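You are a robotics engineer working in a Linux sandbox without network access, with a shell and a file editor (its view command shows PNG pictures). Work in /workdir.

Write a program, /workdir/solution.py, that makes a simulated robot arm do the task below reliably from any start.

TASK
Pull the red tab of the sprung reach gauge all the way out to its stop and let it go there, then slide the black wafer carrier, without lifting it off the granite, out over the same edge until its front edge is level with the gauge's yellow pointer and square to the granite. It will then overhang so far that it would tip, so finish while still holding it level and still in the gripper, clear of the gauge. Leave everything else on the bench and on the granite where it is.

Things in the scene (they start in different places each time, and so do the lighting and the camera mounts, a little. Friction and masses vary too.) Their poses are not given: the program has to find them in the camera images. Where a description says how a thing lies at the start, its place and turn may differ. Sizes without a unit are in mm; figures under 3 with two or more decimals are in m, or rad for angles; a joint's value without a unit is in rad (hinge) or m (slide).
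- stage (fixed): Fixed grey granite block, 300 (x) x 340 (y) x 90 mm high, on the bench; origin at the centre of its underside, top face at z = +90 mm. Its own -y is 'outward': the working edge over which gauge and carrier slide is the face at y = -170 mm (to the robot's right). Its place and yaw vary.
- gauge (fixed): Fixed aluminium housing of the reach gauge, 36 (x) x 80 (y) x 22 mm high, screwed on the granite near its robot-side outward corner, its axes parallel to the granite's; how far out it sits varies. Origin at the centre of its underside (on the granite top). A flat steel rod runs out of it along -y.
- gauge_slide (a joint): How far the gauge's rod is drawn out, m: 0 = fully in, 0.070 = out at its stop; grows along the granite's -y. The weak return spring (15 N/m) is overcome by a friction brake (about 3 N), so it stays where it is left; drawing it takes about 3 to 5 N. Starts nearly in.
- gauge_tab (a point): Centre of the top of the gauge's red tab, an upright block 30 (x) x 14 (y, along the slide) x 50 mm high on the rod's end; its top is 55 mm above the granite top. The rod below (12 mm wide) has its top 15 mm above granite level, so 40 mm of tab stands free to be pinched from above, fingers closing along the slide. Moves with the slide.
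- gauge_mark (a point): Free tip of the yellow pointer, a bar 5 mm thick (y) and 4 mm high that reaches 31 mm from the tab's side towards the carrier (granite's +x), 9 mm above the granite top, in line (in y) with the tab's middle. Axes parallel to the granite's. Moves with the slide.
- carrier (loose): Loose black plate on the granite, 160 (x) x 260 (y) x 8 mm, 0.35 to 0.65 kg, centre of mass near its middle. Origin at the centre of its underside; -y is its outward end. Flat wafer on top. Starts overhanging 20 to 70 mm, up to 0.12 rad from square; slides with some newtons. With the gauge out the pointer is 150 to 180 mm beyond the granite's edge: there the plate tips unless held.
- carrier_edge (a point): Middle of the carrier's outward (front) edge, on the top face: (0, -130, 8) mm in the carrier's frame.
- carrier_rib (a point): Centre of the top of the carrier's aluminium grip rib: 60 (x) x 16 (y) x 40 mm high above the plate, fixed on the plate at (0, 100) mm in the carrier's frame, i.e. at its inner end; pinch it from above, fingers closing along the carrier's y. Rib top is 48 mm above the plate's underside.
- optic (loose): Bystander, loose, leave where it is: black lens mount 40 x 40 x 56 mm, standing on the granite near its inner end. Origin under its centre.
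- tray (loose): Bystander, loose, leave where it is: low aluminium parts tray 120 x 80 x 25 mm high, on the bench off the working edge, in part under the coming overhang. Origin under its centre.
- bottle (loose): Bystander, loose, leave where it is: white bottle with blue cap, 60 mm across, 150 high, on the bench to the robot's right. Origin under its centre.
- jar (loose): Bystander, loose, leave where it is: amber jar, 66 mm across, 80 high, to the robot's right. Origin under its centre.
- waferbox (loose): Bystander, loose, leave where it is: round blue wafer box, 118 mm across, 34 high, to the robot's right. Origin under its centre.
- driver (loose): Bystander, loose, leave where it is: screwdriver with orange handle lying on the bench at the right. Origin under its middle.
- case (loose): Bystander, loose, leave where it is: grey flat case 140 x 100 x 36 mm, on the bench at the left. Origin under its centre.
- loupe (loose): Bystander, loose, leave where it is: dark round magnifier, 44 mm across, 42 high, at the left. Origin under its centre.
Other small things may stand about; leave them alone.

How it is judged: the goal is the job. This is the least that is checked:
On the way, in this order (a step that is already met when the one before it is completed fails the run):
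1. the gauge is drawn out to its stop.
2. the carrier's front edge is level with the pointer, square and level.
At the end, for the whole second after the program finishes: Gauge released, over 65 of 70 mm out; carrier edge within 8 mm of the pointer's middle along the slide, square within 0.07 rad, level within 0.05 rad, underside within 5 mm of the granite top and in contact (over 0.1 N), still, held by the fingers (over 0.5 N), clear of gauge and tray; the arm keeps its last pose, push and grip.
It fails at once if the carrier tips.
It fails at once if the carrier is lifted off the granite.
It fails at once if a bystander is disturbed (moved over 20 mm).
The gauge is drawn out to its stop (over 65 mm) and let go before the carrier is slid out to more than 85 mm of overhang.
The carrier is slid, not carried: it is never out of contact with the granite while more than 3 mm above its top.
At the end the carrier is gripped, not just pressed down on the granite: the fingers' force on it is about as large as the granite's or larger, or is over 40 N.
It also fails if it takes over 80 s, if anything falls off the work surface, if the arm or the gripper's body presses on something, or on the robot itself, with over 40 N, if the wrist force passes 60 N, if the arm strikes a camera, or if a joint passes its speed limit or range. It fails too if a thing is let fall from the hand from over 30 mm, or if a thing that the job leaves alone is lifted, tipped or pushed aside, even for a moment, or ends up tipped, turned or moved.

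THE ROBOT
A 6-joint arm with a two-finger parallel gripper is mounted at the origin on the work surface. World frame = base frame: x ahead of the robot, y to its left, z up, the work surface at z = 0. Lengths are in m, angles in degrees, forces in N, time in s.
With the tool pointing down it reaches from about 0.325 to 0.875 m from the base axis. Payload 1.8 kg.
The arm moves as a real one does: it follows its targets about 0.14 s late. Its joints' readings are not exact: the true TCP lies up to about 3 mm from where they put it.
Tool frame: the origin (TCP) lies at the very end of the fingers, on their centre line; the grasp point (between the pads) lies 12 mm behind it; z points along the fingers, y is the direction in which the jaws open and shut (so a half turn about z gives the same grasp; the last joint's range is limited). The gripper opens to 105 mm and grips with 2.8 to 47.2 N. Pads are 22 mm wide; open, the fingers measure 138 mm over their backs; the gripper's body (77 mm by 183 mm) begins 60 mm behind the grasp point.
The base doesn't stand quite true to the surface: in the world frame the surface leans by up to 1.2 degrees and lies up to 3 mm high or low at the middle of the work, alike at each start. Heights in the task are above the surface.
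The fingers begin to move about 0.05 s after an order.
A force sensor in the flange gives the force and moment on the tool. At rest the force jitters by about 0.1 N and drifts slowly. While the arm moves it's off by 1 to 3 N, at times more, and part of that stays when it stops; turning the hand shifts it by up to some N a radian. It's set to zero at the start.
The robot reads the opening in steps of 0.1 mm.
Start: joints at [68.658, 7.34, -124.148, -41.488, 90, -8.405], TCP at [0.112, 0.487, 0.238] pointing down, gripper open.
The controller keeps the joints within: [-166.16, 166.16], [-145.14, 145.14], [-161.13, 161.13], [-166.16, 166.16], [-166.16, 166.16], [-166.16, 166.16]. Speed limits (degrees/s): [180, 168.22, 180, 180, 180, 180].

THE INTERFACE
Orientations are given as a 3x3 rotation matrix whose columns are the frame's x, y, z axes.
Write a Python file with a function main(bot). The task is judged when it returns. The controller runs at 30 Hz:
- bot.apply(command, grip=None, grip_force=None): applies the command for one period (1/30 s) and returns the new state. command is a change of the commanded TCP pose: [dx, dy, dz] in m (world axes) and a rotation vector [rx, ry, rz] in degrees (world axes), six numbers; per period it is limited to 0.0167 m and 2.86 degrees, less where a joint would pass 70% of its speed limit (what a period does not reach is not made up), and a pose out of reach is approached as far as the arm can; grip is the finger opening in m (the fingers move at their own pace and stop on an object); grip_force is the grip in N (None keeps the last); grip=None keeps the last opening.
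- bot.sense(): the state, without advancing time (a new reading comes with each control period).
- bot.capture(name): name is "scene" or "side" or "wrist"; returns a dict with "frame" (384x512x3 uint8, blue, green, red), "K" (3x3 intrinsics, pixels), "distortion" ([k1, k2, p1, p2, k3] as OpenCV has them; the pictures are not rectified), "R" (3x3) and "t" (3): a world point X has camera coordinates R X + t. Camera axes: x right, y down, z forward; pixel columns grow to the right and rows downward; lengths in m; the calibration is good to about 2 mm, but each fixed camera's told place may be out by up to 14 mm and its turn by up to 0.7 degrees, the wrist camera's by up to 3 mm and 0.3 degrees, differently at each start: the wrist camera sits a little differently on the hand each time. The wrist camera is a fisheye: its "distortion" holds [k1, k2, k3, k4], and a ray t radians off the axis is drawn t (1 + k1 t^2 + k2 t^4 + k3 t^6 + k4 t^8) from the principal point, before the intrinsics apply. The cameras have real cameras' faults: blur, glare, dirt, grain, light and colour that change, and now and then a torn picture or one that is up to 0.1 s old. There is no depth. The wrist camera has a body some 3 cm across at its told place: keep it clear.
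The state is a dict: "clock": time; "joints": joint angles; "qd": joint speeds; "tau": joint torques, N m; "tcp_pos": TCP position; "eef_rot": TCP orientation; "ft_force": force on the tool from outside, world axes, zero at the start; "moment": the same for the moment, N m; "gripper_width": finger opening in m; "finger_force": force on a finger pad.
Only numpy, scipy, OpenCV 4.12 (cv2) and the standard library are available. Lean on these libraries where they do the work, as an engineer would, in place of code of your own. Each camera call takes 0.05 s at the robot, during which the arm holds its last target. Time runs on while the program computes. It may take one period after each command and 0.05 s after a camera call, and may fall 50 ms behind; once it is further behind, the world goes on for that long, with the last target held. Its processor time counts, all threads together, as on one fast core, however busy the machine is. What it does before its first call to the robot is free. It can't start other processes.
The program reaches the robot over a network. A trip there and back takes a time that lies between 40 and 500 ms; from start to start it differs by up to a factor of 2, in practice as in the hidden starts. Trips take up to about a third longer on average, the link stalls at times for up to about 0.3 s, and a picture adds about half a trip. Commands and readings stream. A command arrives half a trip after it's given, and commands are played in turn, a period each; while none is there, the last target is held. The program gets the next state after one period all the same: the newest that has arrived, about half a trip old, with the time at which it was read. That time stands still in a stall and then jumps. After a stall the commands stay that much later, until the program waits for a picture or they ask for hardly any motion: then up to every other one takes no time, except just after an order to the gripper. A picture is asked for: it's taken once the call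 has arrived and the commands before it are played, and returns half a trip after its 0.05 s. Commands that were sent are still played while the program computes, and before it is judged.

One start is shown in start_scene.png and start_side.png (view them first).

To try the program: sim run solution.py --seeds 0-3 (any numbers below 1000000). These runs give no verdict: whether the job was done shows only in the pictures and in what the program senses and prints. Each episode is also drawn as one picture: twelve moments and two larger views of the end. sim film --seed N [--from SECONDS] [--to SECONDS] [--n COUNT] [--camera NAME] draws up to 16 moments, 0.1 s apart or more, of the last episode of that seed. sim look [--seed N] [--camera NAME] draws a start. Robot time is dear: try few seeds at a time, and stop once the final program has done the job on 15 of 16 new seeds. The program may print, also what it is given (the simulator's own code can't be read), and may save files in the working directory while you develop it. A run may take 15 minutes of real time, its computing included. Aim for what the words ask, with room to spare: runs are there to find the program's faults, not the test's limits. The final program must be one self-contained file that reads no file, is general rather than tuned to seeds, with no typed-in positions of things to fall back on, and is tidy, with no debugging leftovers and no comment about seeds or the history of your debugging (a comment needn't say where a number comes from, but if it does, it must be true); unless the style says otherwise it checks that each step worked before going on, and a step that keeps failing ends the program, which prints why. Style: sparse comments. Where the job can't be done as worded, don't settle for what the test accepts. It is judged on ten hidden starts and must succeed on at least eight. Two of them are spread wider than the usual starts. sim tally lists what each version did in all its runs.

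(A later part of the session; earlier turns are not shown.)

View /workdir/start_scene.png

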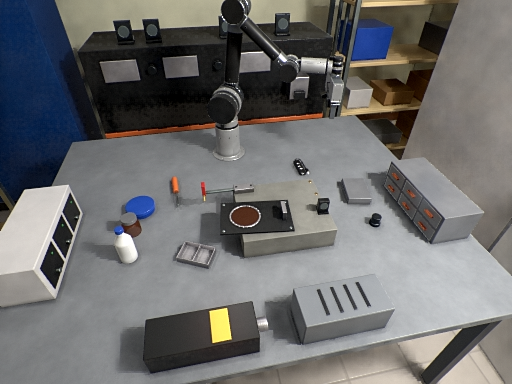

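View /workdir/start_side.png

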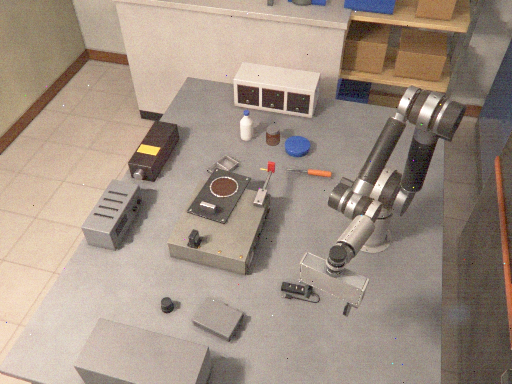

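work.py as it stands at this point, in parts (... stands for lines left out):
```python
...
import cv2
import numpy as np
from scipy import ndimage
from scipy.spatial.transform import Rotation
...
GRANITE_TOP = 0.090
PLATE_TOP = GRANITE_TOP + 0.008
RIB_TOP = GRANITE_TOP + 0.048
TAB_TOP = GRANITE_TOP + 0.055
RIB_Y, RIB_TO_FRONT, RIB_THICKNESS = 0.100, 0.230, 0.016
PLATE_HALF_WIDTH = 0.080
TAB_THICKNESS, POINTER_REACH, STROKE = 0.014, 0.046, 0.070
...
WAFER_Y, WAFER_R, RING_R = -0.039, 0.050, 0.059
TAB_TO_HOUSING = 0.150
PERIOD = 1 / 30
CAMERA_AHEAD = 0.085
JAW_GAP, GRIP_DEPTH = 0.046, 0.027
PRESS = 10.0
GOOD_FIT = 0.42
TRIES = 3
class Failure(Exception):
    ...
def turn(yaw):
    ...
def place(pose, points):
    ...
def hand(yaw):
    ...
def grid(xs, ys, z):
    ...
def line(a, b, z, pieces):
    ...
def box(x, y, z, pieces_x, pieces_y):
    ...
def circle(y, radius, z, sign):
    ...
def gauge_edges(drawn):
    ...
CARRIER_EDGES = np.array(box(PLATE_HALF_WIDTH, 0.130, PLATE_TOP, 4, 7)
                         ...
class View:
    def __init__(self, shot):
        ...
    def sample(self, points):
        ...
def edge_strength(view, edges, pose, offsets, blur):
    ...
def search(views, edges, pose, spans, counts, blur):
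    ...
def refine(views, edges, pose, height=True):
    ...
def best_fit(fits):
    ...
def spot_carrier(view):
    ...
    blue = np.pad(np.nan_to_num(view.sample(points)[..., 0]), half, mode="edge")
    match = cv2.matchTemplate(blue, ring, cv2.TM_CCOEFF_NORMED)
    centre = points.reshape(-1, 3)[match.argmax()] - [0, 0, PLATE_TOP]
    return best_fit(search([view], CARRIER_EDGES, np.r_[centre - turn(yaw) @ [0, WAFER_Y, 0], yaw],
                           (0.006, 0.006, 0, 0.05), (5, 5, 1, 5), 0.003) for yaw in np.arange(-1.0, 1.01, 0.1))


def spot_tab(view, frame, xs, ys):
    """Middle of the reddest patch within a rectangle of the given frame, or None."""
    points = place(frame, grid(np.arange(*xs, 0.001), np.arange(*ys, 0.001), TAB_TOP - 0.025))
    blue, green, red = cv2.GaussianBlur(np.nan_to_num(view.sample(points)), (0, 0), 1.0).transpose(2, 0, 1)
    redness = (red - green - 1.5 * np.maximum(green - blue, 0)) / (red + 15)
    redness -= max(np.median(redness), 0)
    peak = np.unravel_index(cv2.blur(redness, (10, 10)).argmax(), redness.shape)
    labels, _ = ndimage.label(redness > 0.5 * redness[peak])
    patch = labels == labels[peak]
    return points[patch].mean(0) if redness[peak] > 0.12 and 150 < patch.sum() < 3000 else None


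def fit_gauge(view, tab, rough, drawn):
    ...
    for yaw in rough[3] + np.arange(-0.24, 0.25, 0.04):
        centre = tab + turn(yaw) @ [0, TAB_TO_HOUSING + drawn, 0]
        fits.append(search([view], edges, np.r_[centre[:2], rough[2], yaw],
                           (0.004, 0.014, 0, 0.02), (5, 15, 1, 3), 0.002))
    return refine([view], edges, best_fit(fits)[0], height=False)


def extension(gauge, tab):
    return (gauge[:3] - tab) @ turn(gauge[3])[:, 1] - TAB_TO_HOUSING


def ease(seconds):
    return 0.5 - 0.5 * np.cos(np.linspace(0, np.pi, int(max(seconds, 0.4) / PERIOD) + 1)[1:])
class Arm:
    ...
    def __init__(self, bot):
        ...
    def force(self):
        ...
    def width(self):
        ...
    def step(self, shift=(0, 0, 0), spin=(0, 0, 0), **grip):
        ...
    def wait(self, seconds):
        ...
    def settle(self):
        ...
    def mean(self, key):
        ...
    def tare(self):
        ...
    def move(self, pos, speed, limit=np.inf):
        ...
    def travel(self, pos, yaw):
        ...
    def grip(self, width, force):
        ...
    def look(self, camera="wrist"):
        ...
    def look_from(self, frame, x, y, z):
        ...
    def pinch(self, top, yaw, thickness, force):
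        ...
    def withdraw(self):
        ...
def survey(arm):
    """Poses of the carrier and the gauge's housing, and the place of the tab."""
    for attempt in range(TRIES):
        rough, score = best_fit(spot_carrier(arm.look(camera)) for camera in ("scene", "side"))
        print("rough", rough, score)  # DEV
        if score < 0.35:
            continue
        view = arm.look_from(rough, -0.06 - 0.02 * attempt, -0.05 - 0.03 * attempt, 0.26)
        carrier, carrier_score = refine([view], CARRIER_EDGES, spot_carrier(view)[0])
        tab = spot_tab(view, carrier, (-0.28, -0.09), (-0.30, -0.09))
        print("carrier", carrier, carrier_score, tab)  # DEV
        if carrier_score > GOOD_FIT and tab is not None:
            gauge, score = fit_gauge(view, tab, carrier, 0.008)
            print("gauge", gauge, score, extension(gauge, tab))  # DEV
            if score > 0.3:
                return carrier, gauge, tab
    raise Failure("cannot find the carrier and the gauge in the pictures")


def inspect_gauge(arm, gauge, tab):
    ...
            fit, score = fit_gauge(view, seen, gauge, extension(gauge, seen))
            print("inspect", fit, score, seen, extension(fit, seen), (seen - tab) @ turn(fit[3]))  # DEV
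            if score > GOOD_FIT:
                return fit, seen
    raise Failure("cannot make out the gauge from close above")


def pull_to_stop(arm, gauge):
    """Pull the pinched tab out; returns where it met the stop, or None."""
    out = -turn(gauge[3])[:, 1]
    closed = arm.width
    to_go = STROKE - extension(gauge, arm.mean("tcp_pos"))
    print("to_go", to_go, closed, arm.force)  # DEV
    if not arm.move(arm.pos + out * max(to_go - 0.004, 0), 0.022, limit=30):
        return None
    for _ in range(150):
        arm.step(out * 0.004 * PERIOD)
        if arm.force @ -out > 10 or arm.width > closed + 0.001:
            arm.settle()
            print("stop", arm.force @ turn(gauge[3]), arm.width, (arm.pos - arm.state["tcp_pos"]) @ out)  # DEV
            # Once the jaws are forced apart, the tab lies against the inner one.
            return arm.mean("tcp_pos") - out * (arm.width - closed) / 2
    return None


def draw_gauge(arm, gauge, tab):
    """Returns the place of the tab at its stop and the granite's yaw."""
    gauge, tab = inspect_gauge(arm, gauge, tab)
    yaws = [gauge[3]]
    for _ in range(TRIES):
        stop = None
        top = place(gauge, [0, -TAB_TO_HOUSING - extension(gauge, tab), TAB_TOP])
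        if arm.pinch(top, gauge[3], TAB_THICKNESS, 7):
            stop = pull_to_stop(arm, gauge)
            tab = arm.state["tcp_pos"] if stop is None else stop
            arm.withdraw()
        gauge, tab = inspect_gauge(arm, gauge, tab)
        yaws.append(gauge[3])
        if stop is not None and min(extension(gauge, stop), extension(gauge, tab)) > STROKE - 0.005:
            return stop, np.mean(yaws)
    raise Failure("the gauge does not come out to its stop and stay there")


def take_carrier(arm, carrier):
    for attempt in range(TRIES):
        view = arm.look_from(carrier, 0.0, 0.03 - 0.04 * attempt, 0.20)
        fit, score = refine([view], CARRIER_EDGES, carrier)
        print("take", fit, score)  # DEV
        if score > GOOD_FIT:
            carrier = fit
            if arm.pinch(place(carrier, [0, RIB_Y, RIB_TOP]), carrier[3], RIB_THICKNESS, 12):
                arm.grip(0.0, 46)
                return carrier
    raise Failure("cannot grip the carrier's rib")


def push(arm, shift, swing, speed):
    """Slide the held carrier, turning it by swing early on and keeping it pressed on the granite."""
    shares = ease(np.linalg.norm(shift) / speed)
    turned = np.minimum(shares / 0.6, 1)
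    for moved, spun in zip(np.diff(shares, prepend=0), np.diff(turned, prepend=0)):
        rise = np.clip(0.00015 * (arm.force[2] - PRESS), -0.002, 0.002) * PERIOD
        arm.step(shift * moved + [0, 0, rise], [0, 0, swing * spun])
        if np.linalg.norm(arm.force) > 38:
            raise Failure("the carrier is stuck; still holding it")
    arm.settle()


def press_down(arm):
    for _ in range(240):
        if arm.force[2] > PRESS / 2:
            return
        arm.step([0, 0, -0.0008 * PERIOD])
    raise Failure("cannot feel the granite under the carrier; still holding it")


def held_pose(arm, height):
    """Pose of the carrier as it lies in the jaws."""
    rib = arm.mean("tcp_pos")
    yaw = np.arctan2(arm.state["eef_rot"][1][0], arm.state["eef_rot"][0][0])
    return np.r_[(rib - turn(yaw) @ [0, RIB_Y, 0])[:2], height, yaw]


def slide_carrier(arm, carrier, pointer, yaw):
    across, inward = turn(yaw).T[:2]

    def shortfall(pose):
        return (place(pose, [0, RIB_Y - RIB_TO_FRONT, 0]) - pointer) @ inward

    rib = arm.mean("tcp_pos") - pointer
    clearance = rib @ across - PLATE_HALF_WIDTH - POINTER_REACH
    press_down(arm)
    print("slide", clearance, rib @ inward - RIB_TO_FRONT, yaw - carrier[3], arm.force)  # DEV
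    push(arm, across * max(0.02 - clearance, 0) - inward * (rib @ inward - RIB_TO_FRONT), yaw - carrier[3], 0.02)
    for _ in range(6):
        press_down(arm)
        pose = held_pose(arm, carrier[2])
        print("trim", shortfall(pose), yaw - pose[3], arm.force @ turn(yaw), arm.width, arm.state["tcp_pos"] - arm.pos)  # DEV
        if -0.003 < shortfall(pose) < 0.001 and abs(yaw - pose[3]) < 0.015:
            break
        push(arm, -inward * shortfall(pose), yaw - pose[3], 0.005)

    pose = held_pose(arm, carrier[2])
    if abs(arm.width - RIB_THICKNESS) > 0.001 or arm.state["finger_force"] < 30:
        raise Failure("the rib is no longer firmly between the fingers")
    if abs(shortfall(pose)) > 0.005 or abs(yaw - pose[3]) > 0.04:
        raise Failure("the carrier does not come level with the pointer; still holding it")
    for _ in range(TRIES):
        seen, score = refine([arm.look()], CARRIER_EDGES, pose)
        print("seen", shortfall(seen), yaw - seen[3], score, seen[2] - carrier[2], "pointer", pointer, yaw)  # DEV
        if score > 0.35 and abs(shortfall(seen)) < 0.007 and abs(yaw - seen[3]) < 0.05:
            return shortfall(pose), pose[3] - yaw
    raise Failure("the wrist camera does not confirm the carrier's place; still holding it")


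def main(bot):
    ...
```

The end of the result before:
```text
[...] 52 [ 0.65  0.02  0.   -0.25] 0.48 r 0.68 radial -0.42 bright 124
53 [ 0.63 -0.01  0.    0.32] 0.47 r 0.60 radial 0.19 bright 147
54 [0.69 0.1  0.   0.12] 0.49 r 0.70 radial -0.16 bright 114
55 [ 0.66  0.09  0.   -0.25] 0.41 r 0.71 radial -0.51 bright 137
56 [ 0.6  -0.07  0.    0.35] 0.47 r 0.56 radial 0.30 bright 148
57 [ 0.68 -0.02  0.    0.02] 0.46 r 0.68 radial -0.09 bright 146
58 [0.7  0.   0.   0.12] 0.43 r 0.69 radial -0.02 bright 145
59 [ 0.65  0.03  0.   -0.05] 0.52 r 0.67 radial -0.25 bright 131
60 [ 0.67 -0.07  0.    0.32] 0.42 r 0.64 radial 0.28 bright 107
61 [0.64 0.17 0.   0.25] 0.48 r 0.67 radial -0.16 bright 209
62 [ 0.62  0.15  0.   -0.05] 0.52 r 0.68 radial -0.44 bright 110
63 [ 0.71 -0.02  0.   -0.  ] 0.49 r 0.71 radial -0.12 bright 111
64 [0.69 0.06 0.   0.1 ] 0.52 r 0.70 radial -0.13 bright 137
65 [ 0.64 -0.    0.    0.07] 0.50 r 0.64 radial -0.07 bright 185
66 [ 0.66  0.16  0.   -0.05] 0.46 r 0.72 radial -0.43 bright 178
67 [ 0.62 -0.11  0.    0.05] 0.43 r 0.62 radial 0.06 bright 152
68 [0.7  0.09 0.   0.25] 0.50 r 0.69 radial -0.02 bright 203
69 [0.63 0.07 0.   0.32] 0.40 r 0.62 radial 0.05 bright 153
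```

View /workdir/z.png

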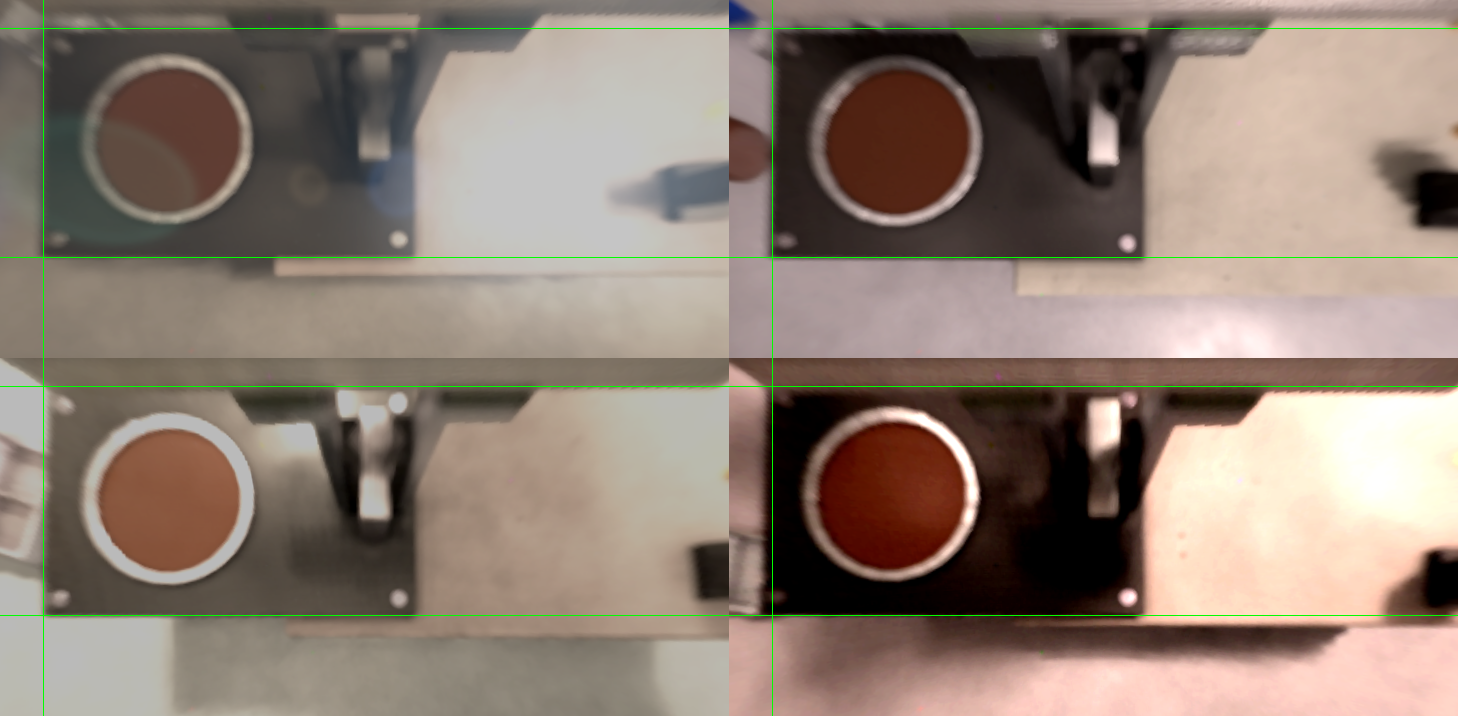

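```bash
cd /workdir; python3 - <<'E'
s=open('work.py').read()
a=s.index('def push'); b=s.index('def press_down')
s=s[:a]+'''def push(arm, shift, swing, speed):
    """Slide the held carrier, turning it by swing early on; slows down while the press is off its mark."""
    seconds = max(np.linalg.norm(shift) / speed, 0.4)
    phase = moved = turned = 0.0
    while phase < 1:
        excess = arm.force[2] - PRESS
        phase = min(phase + np.clip(1.6 - max(excess / 8, -excess / 5), 0.2, 1) * PERIOD / seconds, 1)
        share = 0.5 - 0.5 * np.cos(np.pi * phase)
        turn_share = min(share / 0.6, 1)
        rise = np.clip(0.0002 * excess, -0.002, 0.004) * PERIOD
        arm.step(shift * (share - moved) + [0, 0, rise], [0, 0, swing * (turn_share - turned)])
        moved, turned = share, turn_share
        if np.linalg.norm(arm.force) > 45:
            raise Failure("the carrier is stuck; still holding it")
    arm.settle()


'''+s[b:]
s=s.replace('''        if stop is not None and min(extension(gauge, stop), extension(gauge, tab)) > STROKE - 0.005:
            return stop, np.mean(yaws)
''','''        if stop is not None:
            stayed = extension(gauge, tab) > extension(gauge, stop) - 0.005
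            if stayed and extension(gauge, stop) > STROKE - 0.007:
                return stop, np.mean(yaws)
''')
s=s.replace('''            # Once the jaws are forced apart, the tab lies against the inner one.
            return arm.mean("tcp_pos") - out * (arm.width - closed) / 2
''','''            if arm.force @ -out > 10 or arm.width > closed + 0.001:
                # Once the jaws are forced apart, the tab lies against the inner one.
                return arm.mean("tcp_pos") - out * (arm.width - closed) / 2
''').replace("if arm.force @ -out > 10 or arm.width > closed + 0.001:","if resisted():")
s=s.replace('''    closed = arm.width
    to_go''','''    closed = arm.width

    def resisted():
        return arm.force @ -out > 10 or arm.width > closed + 0.001

    to_go''')
s=s.replace("range(150)","range(180)")
s=s.replace('''    for _ in range(TRIES):
        seen, score = refine([arm.look()], CARRIER_EDGES, pose)''','''    in_sight = CARRIER_EDGES[CARRIER_EDGES[:, 0] > -0.05]
    for _ in range(TRIES):
        seen, score = refine([arm.look()], in_sight, pose)''')
open('work.py','w').write(s)
E
cat work.py rec.py > dev.py; for s in 56 50 60 62 27 67; do sim run dev.py --seeds $s; done > o1.txt; cat o1.txt; python3 ev.py $(grep record o1.txt | awk '{print $2}') 2>/dev/null
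```

```text
seed 56: ran (38.86 s, 0.32 s of it while the program computed)
  peaks (forces smoothed over 0.04 s; joint_speed as a share of its limit): {'wrist_N': 22.01, 'joint_speed': 0.26}
  printed:
    rough [ 0.5736 -0.0559  0.      0.3   ] 0.5244724072460147
    carrier [ 0.5807 -0.0596  0.0017  0.3223] 0.5670456694427507 [ 0.4565 -0.2708  0.1217]
    gauge [ 0.4232 -0.1102  0.0017  0.2383] 0.5728125772541871 0.013895517246230032
    inspect [ 0.421  -0.1128  0.0017  0.2383] 0.5704530500931374 [ 0.4582 -0.2704  0.1217] 0.011967187488698294 [ 0.0018 -0.0001 -0.    ]
    to_go 0.05855605862797947 0.014058000000000001 [0.8414 0.9354 1.3109]
    stop [-7.3844 14.3835 11.8644] 0.014626 0.007762669948502868
    inspect [ 0.4208 -0.1139  0.0017  0.2357] 0.5691209160220644 [ 0.4706 -0.3289  0.1217] 0.07069417917182635 [-0.0051 -0.0028  0.0033]
    take [ 0.5813 -0.0599  0.001   0.317 ] 0.5682380379940346
    slide 0.032074967900779155 0.10270080758952735 -0.0799999999999999 [-3.0562  1.0279  5.4717]
    trim 0.005907852575034093 -0.0056141119718917665 [-0.1861  4.6592 10.1718] 0.015762 [-0.0009  0.0063  0.0008]
    trim 1.158596112590549e-05 5.000029455665134e-06 [-0.2706  4.9192 10.5468] 0.015762 [-0.0009  0.0063  0.0008]
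    seen -0.0018206917037763791 0.006681779439118712 0.5657299358359921 0.00033333333333333327 pointer [ 0.4749 -0.325   0.1183] 0.23699999999999993
    Done: the edge is 0.0 mm short of the pointer and -0.000 rad from square.
    record 2184796
seed 56 drawn, picture: /workdir/pics/film_8_56.png
1 run
seed 50: ran (39.97 s, 0.33 s of it while the program computed)
  peaks (forces smoothed over 0.04 s; joint_speed as a share of its limit): {'wrist_N': 19.46, 'joint_speed': 0.29}
  printed:
    rough [0.6225 0.1013 0.     0.275 ] 0.5285251295471635
    carrier [0.6307 0.1022 0.0037 0.3   ] 0.5658879081408453 [ 0.539  -0.159   0.1237]
    gauge [0.4924 0.0007 0.0037 0.3307] 0.5643563622247544 0.0161468570734217
    inspect [ 0.492  -0.0019  0.0037  0.336 ] 0.574739829092044 [ 0.5438 -0.1509  0.1237] 0.007700740245921961 [0.0072 0.0061 0.    ]
    to_go 0.06266132779620529 0.014058000000000001 [-0.4441  1.2274  0.2914]
    stop [-6.5449 14.2733 11.4827] 0.014342 0.008804776414572543
    inspect [ 0.4921 -0.0026  0.0037  0.3333] 0.5807623474276054 [ 0.5646 -0.212   0.1237] 0.07158944681261839 [-0.003  -0.0043  0.0033]
    take [0.6316 0.102  0.004  0.292 ] 0.5482989012055114
    slide 0.04214739478236998 0.14073334640305749 0.042666666666666686 [-2.6303 -0.5899  5.0919]
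    trim 0.005485991119647436 -0.00416699897339301 [-0.5653  3.927  10.169 ] 0.015762 [-0.0014  0.006   0.001 ]
    trim -7.470257272278127e-05 0.00013575725286901763 [-0.5005  3.8359  9.885 ] 0.015762 [-0.0013  0.0059  0.001 ]
    seen -0.0033541132998034114 -0.023859267790843575 0.5416240583315886 -0.0016666666666666674 pointer [ 0.566  -0.2069  0.1204] 0.33466666666666656
    Done: the edge is -0.1 mm short of the pointer and -0.000 rad from square.
    record 2185590
seed 50 drawn, picture: /workdir/pics/film_9_50.png
1 run
seed 60: ran (40.82 s, 0.36 s of it while the program computed)
  peaks (forces smoothed over 0.04 s; joint_speed as a share of its limit): {'wrist_N': 22.22, 'joint_speed': 0.27}
  printed:
    rough [ 0.5947 -0.0368  0.      0.35  ] 0.5174497466888957
    carrier [ 0.6176 -0.0577  0.0003  0.3697] 0.5648832895040377 [ 0.527  -0.3033  0.1203]
    gauge [ 0.4735 -0.15    0.0003  0.3323] 0.4654109619420106 0.012342533864111771
    inspect [ 0.4722 -0.1507  0.0003  0.3523] 0.5371669860693052 [ 0.5259 -0.2992  0.1203] 0.007848227052944134 [ 0.0004  0.0042 -0.    ]
    to_go 0.06264440429020104 0.014058000000000001 [-0.4526  0.8225  0.1628]
    stop [-8.5878 14.4582  9.5077] 0.014910000000000001 0.0059513784806305235
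    inspect [ 0.4727 -0.1509  0.0003  0.347 ] 0.5385521003824755 [ 0.5459 -0.3604  0.1203] 0.07192626534328092 [-0.0061 -0.0048  0.0026]
    take [ 0.6177 -0.0575  0.0017  0.3563] 0.5499210130001999
    slide 0.03900295361839215 0.12594212583621892 -0.006666666666666543 [-1.9806  0.4638  5.0845]
    trim 0.0038098398433416567 -0.0019281926774650238 [-0.2657  3.7881 10.2435] 0.015762 [-0.0007  0.0046  0.0009]
    trim -9.767586913352343e-06 4.069745210716347e-05 [-0.2794  3.7703 10.376 ] 0.015762 [-0.0006  0.0046  0.0009]
    seen -0.004005761750463281 -0.003970903432504169 0.49731340998797285 0.00033333333333333305 pointer [ 0.55   -0.3538  0.1178] 0.34966666666666646
    Done: the edge is -0.0 mm short of the pointer and -0.000 rad from square.
    record 2186256
seed 60 drawn, picture: /workdir/pics/film_10_60.png
1 run
seed 62: ran (38.78 s, 0.45 s of it while the program computed)
  peaks (forces smoothed over 0.04 s; joint_speed as a share of its limit): {'wrist_N': 28.61, 'joint_speed': 0.38}
  printed:
    rough [ 0.618  0.143  0.    -0.025] 0.523315262222517
    carrier [ 0.6324  0.144   0.0037 -0.0393] 0.5676308185529476 [ 0.4718 -0.0612  0.1237]
    gauge [0.468  0.1055 0.0037 0.0287] 0.5123747071618712 0.01671443287559851
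    inspect [0.4674 0.1035 0.0037 0.022 ] 0.51384207813267 [ 0.4728 -0.0624  0.1237] 0.015982387640471718 [ 0.001  -0.0012 -0.    ]
    to_go 0.054701306999788896 0.014058000000000001 [-0.0668  2.4806 -0.1564]
    stop [10.5204 14.456   0.7976] 0.014768000000000002 0.0035997705191740514
    inspect [0.4672 0.1012 0.0037 0.0247] 0.5169355536013671 [ 0.4743 -0.1176  0.1237] 0.06888973697984505 [ 0.0027 -0.0009  0.001 ]
    take [ 0.6325  0.1434  0.003  -0.042 ] 0.560008121456637
    slide 0.0476361615559803 0.1271095502172553 0.06533333333333344 [-2.8438 -1.2508  5.7637]
    trim 0.0008491440920453115 0.0028697274428581797 [ 0.3003  4.437  10.0045] 0.015762 [ 0.0009  0.0019 -0.0027]
    seen 0.0005208244135402169 0.00687593023992103 0.5535816956501173 0.00033333333333333305 pointer [ 0.4715 -0.1168  0.1227] 0.02333333333333322
    Done: the edge is 0.8 mm short of the pointer and -0.003 rad from square.
    record 2186863
seed 62 drawn, picture: /workdir/pics/film_11_62.png
1 run
seed 27: ran (36.26 s, 0.52 s of it while the program computed)
  peaks (forces smoothed over 0.04 s; joint_speed as a share of its limit): {'wrist_N': 27.17, 'joint_speed': 0.33}
  printed:
    rough [0.6591 0.1345 0.     0.15  ] 0.5154619426929979
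    carrier [0.6801 0.1297 0.0043 0.162 ] 0.5160407398384111 [ 0.5089 -0.0523  0.1243]
    gauge [0.5057 0.104  0.0043 0.0647] 0.5518321737974329 0.006211470159064869
    inspect [0.5019 0.1031 0.0043 0.0647] 0.5557640831604422 [ 0.5092 -0.0517  0.1243] 0.004966715135880623 [ 0.0004  0.0006 -0.    ]
    to_go 0.06571104466994565 0.0142 [-0.7323  1.8159 -0.0318]
    stop [-2.5521 15.1025 12.2379] 0.014626 0.003099273797980169
    inspect [0.5011 0.1007 0.0043 0.0647] 0.5350603221194933 [ 0.5122 -0.117   0.1243] 0.06799227199194913 [-0.0024 -0.003   0.0013]
    take [0.6815 0.1296 0.0027 0.1433] 0.5598683471224242
    slide 0.04871718588131155 0.1030347830235632 -0.07866666666666654 [-3.7254 -1.6638  5.8038]
    trim 0.0022941949661693718 -0.0010862027521521128 [-0.7814  5.4245 10.8669] 0.015762 [ 0.0009  0.0035 -0.0025]
    trim 7.436346217531921e-05 -5.4092798306565326e-05 [-1.1805  5.7367 11.161 ] 0.015762 [ 0.0011  0.0036 -0.0026]
    seen -0.0029246396781391244 -0.002707243989601718 0.5629045241379798 -0.0003333333333333339 pointer [ 0.5144 -0.1139  0.123 ] 0.0646666666666665
    Done: the edge is 0.1 mm short of the pointer and 0.000 rad from square.
    record 2187203
seed 27 drawn, picture: /workdir/pics/film_12_27.png
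1 run
seed 67: ran (40.26 s, 0.46 s of it while the program computed)
  peaks (forces smoothed over 0.04 s; joint_speed as a share of its limit): {'wrist_N': 20.78, 'joint_speed': 0.36}
  printed:
    rough [ 0.5695 -0.1112  0.      0.1   ] 0.5268449961112206
    carrier [ 0.5898 -0.1072  0.0013  0.1223] 0.5676324067957726 [ 0.4163 -0.2858  0.1213]
    gauge [ 0.4134 -0.1315  0.0013  0.037 ] 0.554149901405126 0.004356031887200018
    inspect [ 0.4112 -0.1326  0.0013  0.0477] 0.5428943683850415 [ 0.4175 -0.2854  0.1213] 0.003013547957553764 [ 0.0012  0.0003 -0.    ]
    to_go 0.06747163070072557 0.014058000000000001 [1.0221 0.3204 1.3421]
    stop [-7.9602 13.9193 11.9123] 0.014626 0.008334007585350287
    inspect [ 0.4106 -0.1342  0.0013  0.045 ] 0.4818209177403524 [ 0.4184 -0.3538  0.1213] 0.06968428065506058 [-0.0046 -0.0024  0.0035]
    take [ 0.5907 -0.1078  0.0013  0.117 ] 0.5583851693942874
    slide 0.046137319766581586 0.10578865557613973 -0.07066666666666654 [-3.1279  0.6777  6.1417]
    trim 0.007459259327393633 -0.008502967812190704 [-0.0859  3.8561 10.2   ] 0.015762 [0.0002 0.0081 0.001 ]
    trim -9.422363792524666e-06 7.885624879635372e-05 [0.2854 3.6053 8.9117] 0.015762 [0.0002 0.0081 0.001 ]
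    seen -0.0024836592456346914 0.014740868868191967 0.5574623240213741 0.0 pointer [ 0.4229 -0.3512  0.1178] 0.04633333333333309
    Done: the edge is -0.0 mm short of the pointer and -0.000 rad from square.
    record 2187538
seed 67 drawn, picture: /workdir/pics/film_13_67.png
1 run
2184796 peak 22@29.7 slide from 26.6 fz 6.2..20.4 dz -0.1..0.3 tilt 0.008 | scene ptr-edge 1.9mm | side ptr-edge 6.8mm
2185590 peak 20@16.1 slide from 26.0 fz 4.4..17.9 dz -0.0..0.6 tilt 0.009 | scene ptr-edge -1.6mm | side ptr-edge 5.8mm
2186256 peak 23@30.4 slide from 27.2 fz 4.9..21.8 dz -0.1..0.6 tilt 0.008 | scene ptr-edge -2.1mm | side ptr-edge -0.8mm
2186863 peak 30@29.4 slide from 26.0 fz 3.9..27.3 dz -0.1..0.0 tilt 0.014 | scene ptr-edge 5.3mm | side ptr-edge -0.3mm
2187203 peak 28@27.5 slide from 24.2 fz 5.2..25.9 dz -0.1..0.0 tilt 0.014 | scene ptr-edge -0.3mm | side ptr-edge -19.4mm
2187538 peak 21@31.2 slide from 27.5 fz 6.5..19.8 dz -0.1..0.1 tilt 0.009 | scene ptr-edge -1.9mm | side ptr-edge 22.3mm
```

View /workdir/z.png

```bash
cd /workdir; python3 - <<'E'
import pickle,cv2,numpy as np
rows=[]
for t in (2185590,2186256,2187538,2187203):
    sh,log=pickle.load(open(f'data/run_{t}.pkl','rb'))
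    rows.append(np.hstack([c['frame'][:260,60:450] for c in sh if c['name']=='wrist'][:5]))
cv2.imwrite('z1.png',np.vstack(rows))
E
```

View /workdir/z1.png

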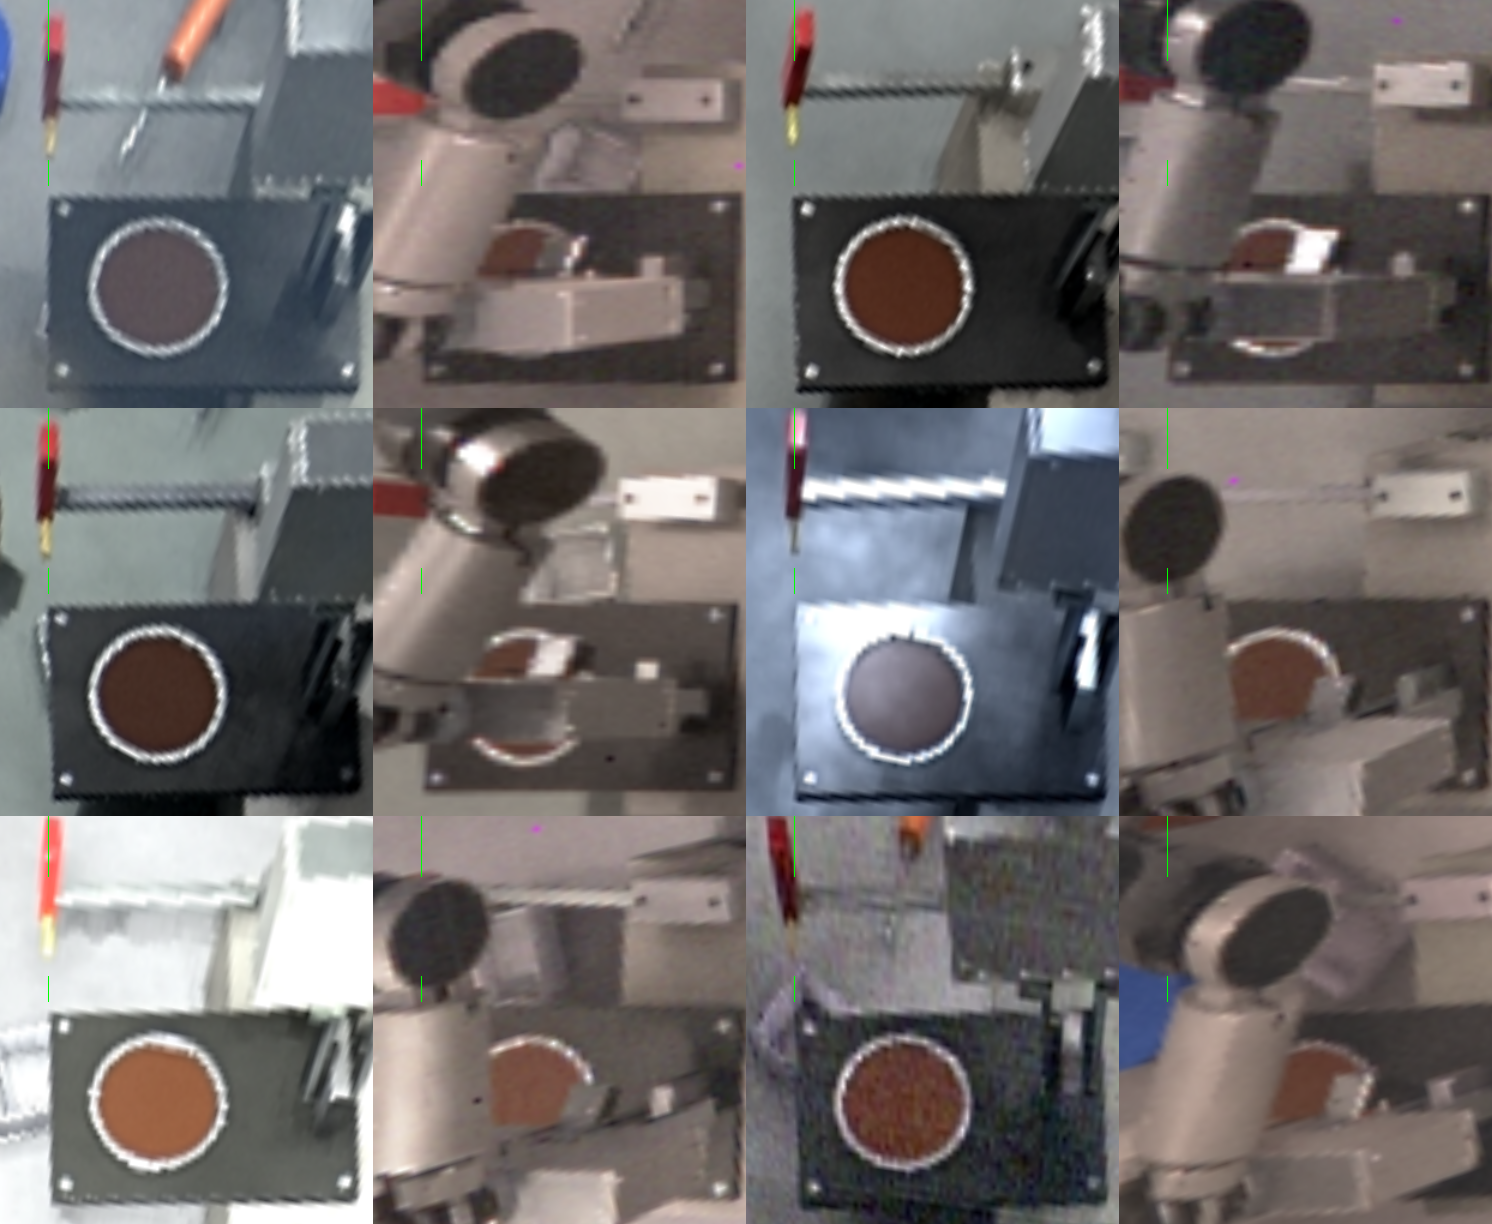

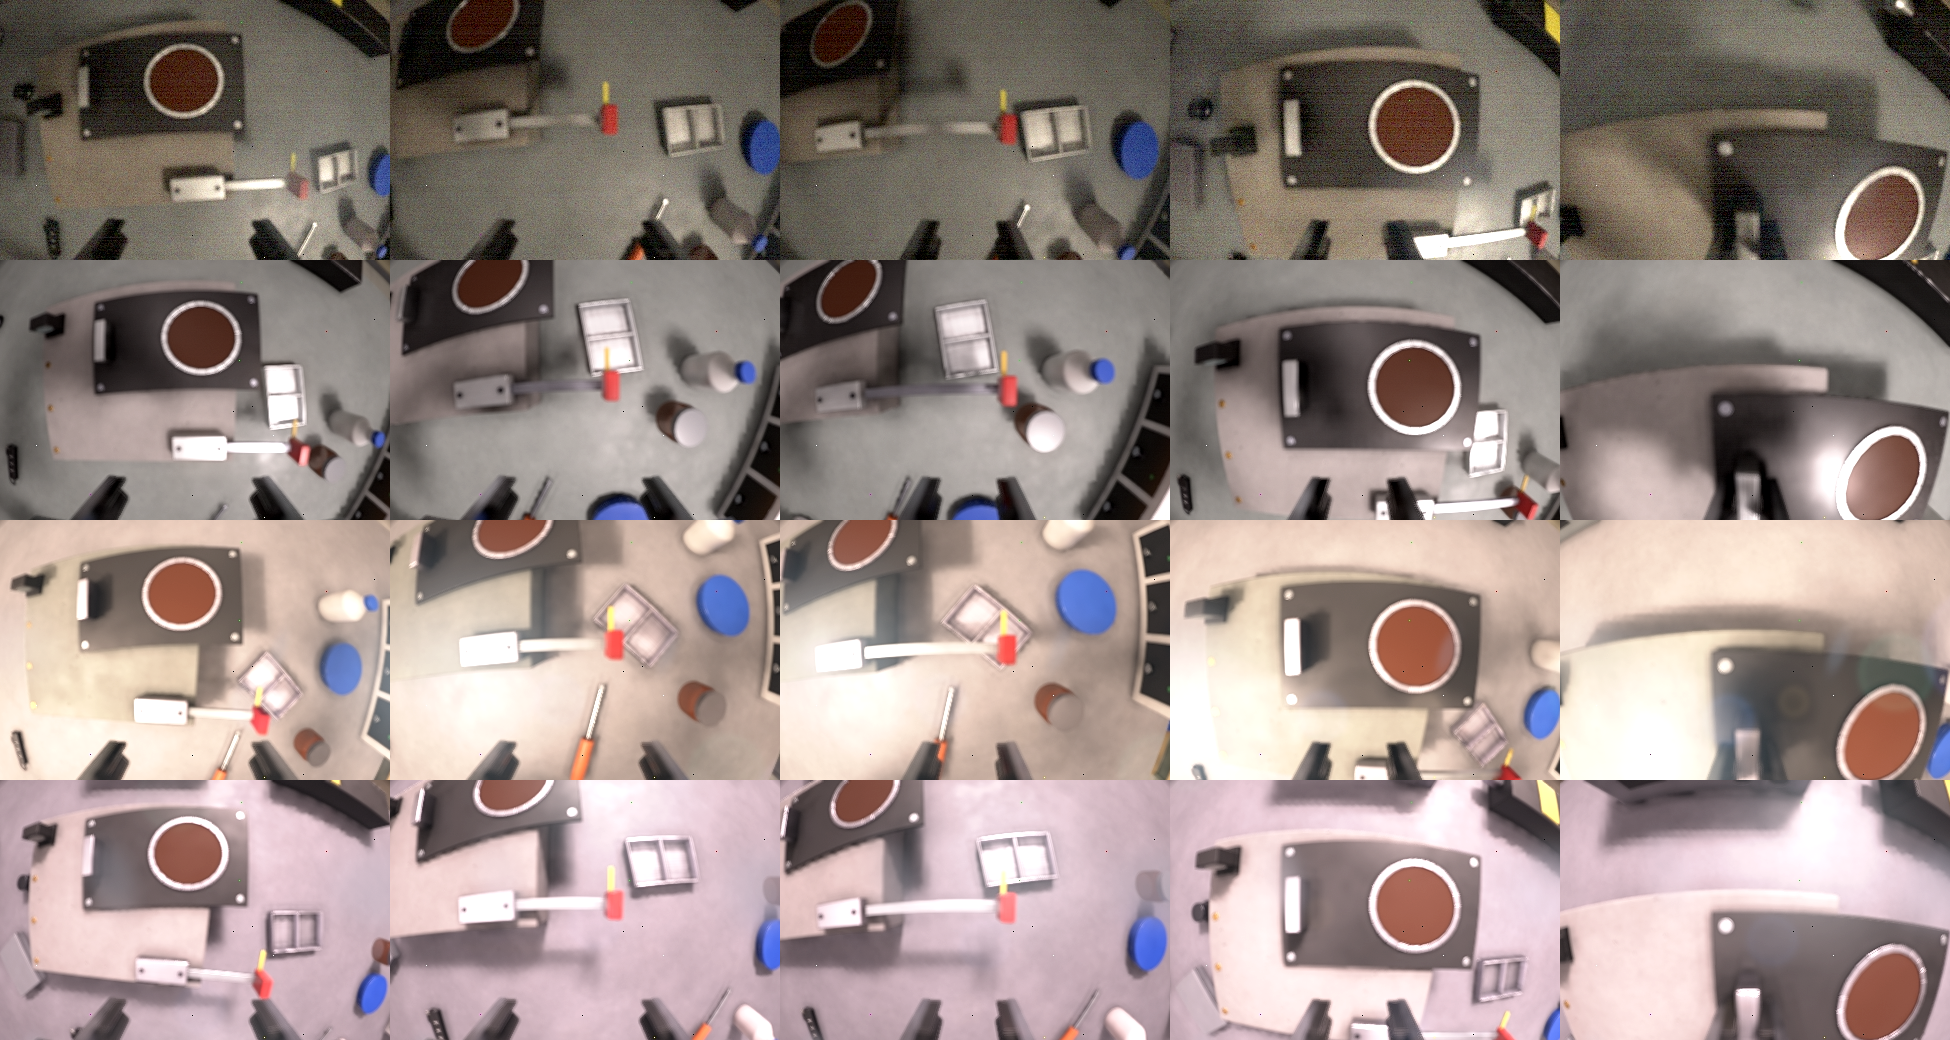

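```bash
cd /workdir; python3 - <<'E'
s=open('work.py').read()
a=s.index('def spot_tab'); b=s.index('def extension')
s=s[:a]+'''def red_patches(view, frame, xs, ys):
    """Middles of the few reddest patches within a rectangle of the given frame."""
    points = place(frame, grid(np.arange(*xs, 0.001), np.arange(*ys, 0.001), TAB_TOP - 0.025))
    blue, green, red = cv2.GaussianBlur(np.nan_to_num(view.sample(points)), (0, 0), 1.5).transpose(2, 0, 1)
    redness = (red - green - 1.5 * np.maximum(green - blue, 0)) / (red + 15)
    redness -= max(np.median(redness), 0)
    for _ in range(3):
        peak = np.unravel_index(cv2.blur(redness, (10, 10)).argmax(), redness.shape)
        if redness[peak] < 0.1:
            return
        labels, _ = ndimage.label(redness > 0.5 * redness[peak])
        patch = labels == labels[peak]
        if 150 < patch.sum() < 3000:
            yield points[patch].mean(0)
        redness[ndimage.binary_dilation(patch, iterations=8)] = 0


def find_gauge(view, frame, xs, ys, drawn):
    """The housing's pose and the tab's place: the red patch that a rod and a housing lead up to. Or None."""
    edges = gauge_edges(drawn)
    for tab in red_patches(view, frame, xs, ys):
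        fits = []
        for yaw in frame[3] + np.arange(-0.24, 0.25, 0.04):
            centre = tab + turn(yaw) @ [0, TAB_TO_HOUSING + drawn, 0]
            fits.append(search([view], edges, np.r_[centre[:2], frame[2], yaw],
                               (0.006, 0.018, 0, 0.02), (7, 19, 1, 3), 0.002))
        gauge, score = refine([view], edges, best_fit(fits)[0], height=False)
        print("gauge", gauge, round(score, 3), tab, round(extension(gauge, tab), 4))  # DEV
        if score > GOOD_FIT:
            return gauge, tab
    return None


'''+s[b:]
a=s.index('        tab = spot_tab(view, carrier'); b=s.index('def pull_to_stop')
s=s[:a]+'''        print("carrier", carrier, score)  # DEV
        if score > GOOD_FIT:
            found = find_gauge(view, carrier, (-0.28, -0.09), (-0.32, -0.09), 0.010)
            if found:
                return carrier, *found
    raise Failure("cannot find the carrier and the gauge in the pictures")


def inspect_gauge(arm, gauge, tab, first):
    """The housing's pose and the tab's place from close above, starting with the given viewpoint."""
    frame = np.r_[tab[:2], gauge[2:]]
    for x, y in np.roll([(0, 0.04), (0, 0.09), (0.015, -0.01)], -first, axis=0):
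        view = arm.look_from(frame, x, y, 0.20)
        found = find_gauge(view, frame, (-0.04, 0.04), (-0.04, 0.04), extension(gauge, tab))
        if found:
            return found
    raise Failure("cannot make out the gauge from close above")


'''+s[b:]
s=s.replace("carrier, carrier_score = refine","carrier, score = refine")
a=s.index('def draw_gauge'); b=s.index('def take_carrier')
s=s[:a]+'''def draw_gauge(arm, gauge, tab):
    """Returns the tab's place at its stop, as felt and as seen, and the granite's yaw."""
    gauge, tab = inspect_gauge(arm, gauge, tab, 0)
    yaws = [gauge[3]]
    for attempt in range(TRIES):
        stop = None
        # Closing the jaws centres the tab, which needs room to either side.
        drawn = np.clip(extension(gauge, tab), 0.007, STROKE - 0.007)
        if arm.pinch(place(gauge, [0, -TAB_TO_HOUSING - drawn, TAB_TOP]), gauge[3], TAB_THICKNESS, 7):
            stop = pull_to_stop(arm, gauge)
            tab = arm.state["tcp_pos"]
            arm.withdraw()
        gauge, tab = inspect_gauge(arm, gauge, tab, attempt)
        yaws.append(gauge[3])
        if stop is not None and extension(gauge, tab) > STROKE - 0.006:
            return stop, tab, np.mean(yaws)
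    raise Failure("the gauge does not come out to its stop and stay there")


'''+s[b:]
a=s.index('def slide_carrier')
s=s[:a]+'''def misfit(carrier, tab, yaw):
    """How far the carrier's front edge is short of the pointer, and the turn that would square it."""
    edge = place(carrier, [0, RIB_Y - RIB_TO_FRONT, 0])
    return (edge - tab) @ turn(yaw)[:, 1], yaw - carrier[3]


def slide_carrier(arm, carrier, tab, yaw):
    across, inward = turn(yaw).T[:2]
    rib = arm.mean("tcp_pos") - tab
    clearance = rib @ across - PLATE_HALF_WIDTH - POINTER_REACH
    press_down(arm)
    print("slide", clearance, rib @ inward - RIB_TO_FRONT, yaw - carrier[3])  # DEV
    push(arm, across * max(0.02 - clearance, 0) - inward * (rib @ inward - RIB_TO_FRONT), yaw - carrier[3], 0.02)
    for _ in range(6):
        press_down(arm)
        pose = held_pose(arm, carrier[2])
        short, swing = misfit(pose, tab, yaw)
        print("trim", short, swing, arm.force @ turn(yaw), arm.width)  # DEV
        if -0.003 < short < 0.001 and abs(swing) < 0.015:
            return pose
        push(arm, -inward * short, swing, 0.005)
    raise Failure("the carrier does not come level with the pointer; still holding it")


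def confirm(arm, carrier, tab, yaw):
    if abs(arm.width - RIB_THICKNESS) > 0.001 or arm.state["finger_force"] < 30:
        raise Failure("the rib is no longer firmly between the fingers")
    in_sight = CARRIER_EDGES[CARRIER_EDGES[:, 0] > -0.05]
    for _ in range(TRIES):
        seen, score = refine([arm.look()], in_sight, carrier)
        short, swing = misfit(seen, tab, yaw)
        if score > GOOD_FIT and abs(short) < 0.006 and abs(swing) < 0.05:
            return short, swing
    raise Failure("the wrist camera does not confirm the carrier's place; still holding it")


def main(bot):
    np.set_printoptions(precision=4, suppress=True)  # DEV
    arm = Arm(bot)
    try:
        carrier, gauge, tab = survey(arm)
        tab_felt, tab_seen, yaw = draw_gauge(arm, gauge, tab)
        carrier = take_carrier(arm, carrier)
        carrier = slide_carrier(arm, carrier, tab_felt, yaw)
        short, swing = confirm(arm, carrier, tab_seen, yaw)
    except Failure as failure:
        print(f"Stopped: {failure}.")
    else:
        print(f"Done: the edge is seen {1000 * abs(short):.1f} mm from the pointer, {abs(swing):.3f} rad from square.")
'''
open('work.py','w').write(s)
E
grep -v '# DEV' work.py > solution.py
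cat > off.py <<'E'
import glob,pickle,numpy as np,cv2
from solution import *
rng=np.random.default_rng(0)
def deg(c,k):
    f=c['frame'].astype(np.float32)
    if k==1: f=f*.25+rng.normal(0,3,f.shape)
    if k==2: f=cv2.GaussianBlur(f,(0,0),1.3)*.7+75+rng.normal(0,4,f.shape)
    if k==3: f=f*[.75,1,1.25]+rng.normal(0,6,f.shape)
    if k==4: f=f*[1.25,1.1,.85]*1.3
    return View(dict(c,frame=np.clip(f,0,255).astype(np.uint8)))
for fn in sorted(glob.glob('data/run_*'))[2:]:
    sh,log=pickle.load(open(fn,'rb')); out=fn[-11:-4]
    for k in range(5):
        r=[spot_carrier(deg(c,k)) for c in sh[:2]] if k==0 else r
        v=deg(sh[2],k); c,sc=refine([v],CARRIER_EDGES,spot_carrier(v)[0]); f=find_gauge(v,c,(-.28,-.09),(-.32,-.09),.01)
        if k==0:
            c0,f0=c,f; out+=' fixed %.2f %.2f'%(r[0][1],r[1][1])
            junk=[refine([v],gauge_edges(.01),search([v],gauge_edges(.01),f[0]+[dx,dy,0,0],(.006,.018,0,.2),(7,19,1,21),.002)[0],False)[1] for dx,dy in((.04,0),(-.05,0),(0,-.07),(.06,-.06))]
            out+=' junk %.2f'%max(junk)
        fr=np.r_[f0[1][:2],f0[0][2:]]; g=find_gauge(deg(sh[3],k),fr,(-.04,.04),(-.04,.04),extension(*f0))
        if k==0: g0=g
        out+=' | %.2f %.0f '%(sc,1e3*np.linalg.norm((c-c0)[:2]))+('-' if not f else '%.0f'%(1e3*np.linalg.norm((f[1]-f0[1])[:2])))+(' -' if not g else ' %.0f %.3f'%(1e3*np.linalg.norm((g[1]-g0[1])[:2]),g[0][3]-g0[0][3]))
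    print(out)
E
python3 off.py
```

```text
2178955 fixed 0.52 0.52 junk 0.42 | 0.53 0 0 0 0.000 | 0.54 0 0 0 0.000 | 0.53 0 0 0 0.000 | 0.54 0 0 0 -0.003 | 0.53 0 1 0 0.000
2178998 fixed 0.49 0.55 junk 0.44 | 0.57 0 0 0 0.000 | 0.58 0 1 1 -0.001 | 0.55 0 0 0 0.005 | 0.58 0 0 0 0.000 | 0.57 0 0 0 0.000
2179021 fixed 0.53 0.53 junk 0.40 | 0.56 0 0 0 0.000 | 0.56 0 0 0 -0.001 | 0.54 1 0 0 -0.001 | 0.56 0 0 1 -0.001 | 0.54 1 2 0 -0.001
2179070 fixed 0.53 0.54 junk 0.30 | 0.57 0 0 0 0.000 | 0.58 0 0 0 0.000 | 0.58 0 - 0 -0.003 | 0.57 0 2 0 -0.001 | 0.56 0 - 0 0.000
2184796 fixed 0.49 0.52 junk 0.39 | 0.57 0 0 0 0.000 | 0.57 0 1 0 0.000 | 0.55 0 1 0 0.000 | 0.57 0 0 0 0.000 | 0.56 0 0 0 -0.003
2185590 fixed 0.49 0.53 junk 0.38 | 0.57 0 0 0 0.000 | 0.57 0 3 0 0.008 | 0.57 0 1 0 0.011 | 0.57 0 3 0 0.000 | 0.57 0 3 0 0.000
2186256 fixed 0.50 0.52 junk 0.39 | 0.56 0 0 0 0.000 | 0.57 0 1 0 -0.001 | 0.57 0 2 0 -0.003 | 0.57 0 4 0 -0.003 | 0.56 0 - 0 -0.001
2186863 fixed 0.49 0.52 junk 0.36 | 0.57 0 0 0 0.000 | 0.57 0 1 0 -0.003 | 0.57 0 0 0 -0.005 | 0.57 0 2 1 0.000 | 0.54 0 - -
2187203 fixed 0.51 0.52 junk 0.37 | 0.52 0 0 0 0.000 | 0.51 0 1 0 -0.000 | 0.52 1 0 0 0.003 | 0.51 0 2 1 0.003 | 0.46 0 - -
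2187538 fixed 0.50 0.53 junk 0.36 | 0.57 0 0 0 0.000 | 0.57 0 0 0 0.000 | 0.56 0 0 0 0.000 | 0.57 0 2 0 0.000 | 0.55 0 - -
```

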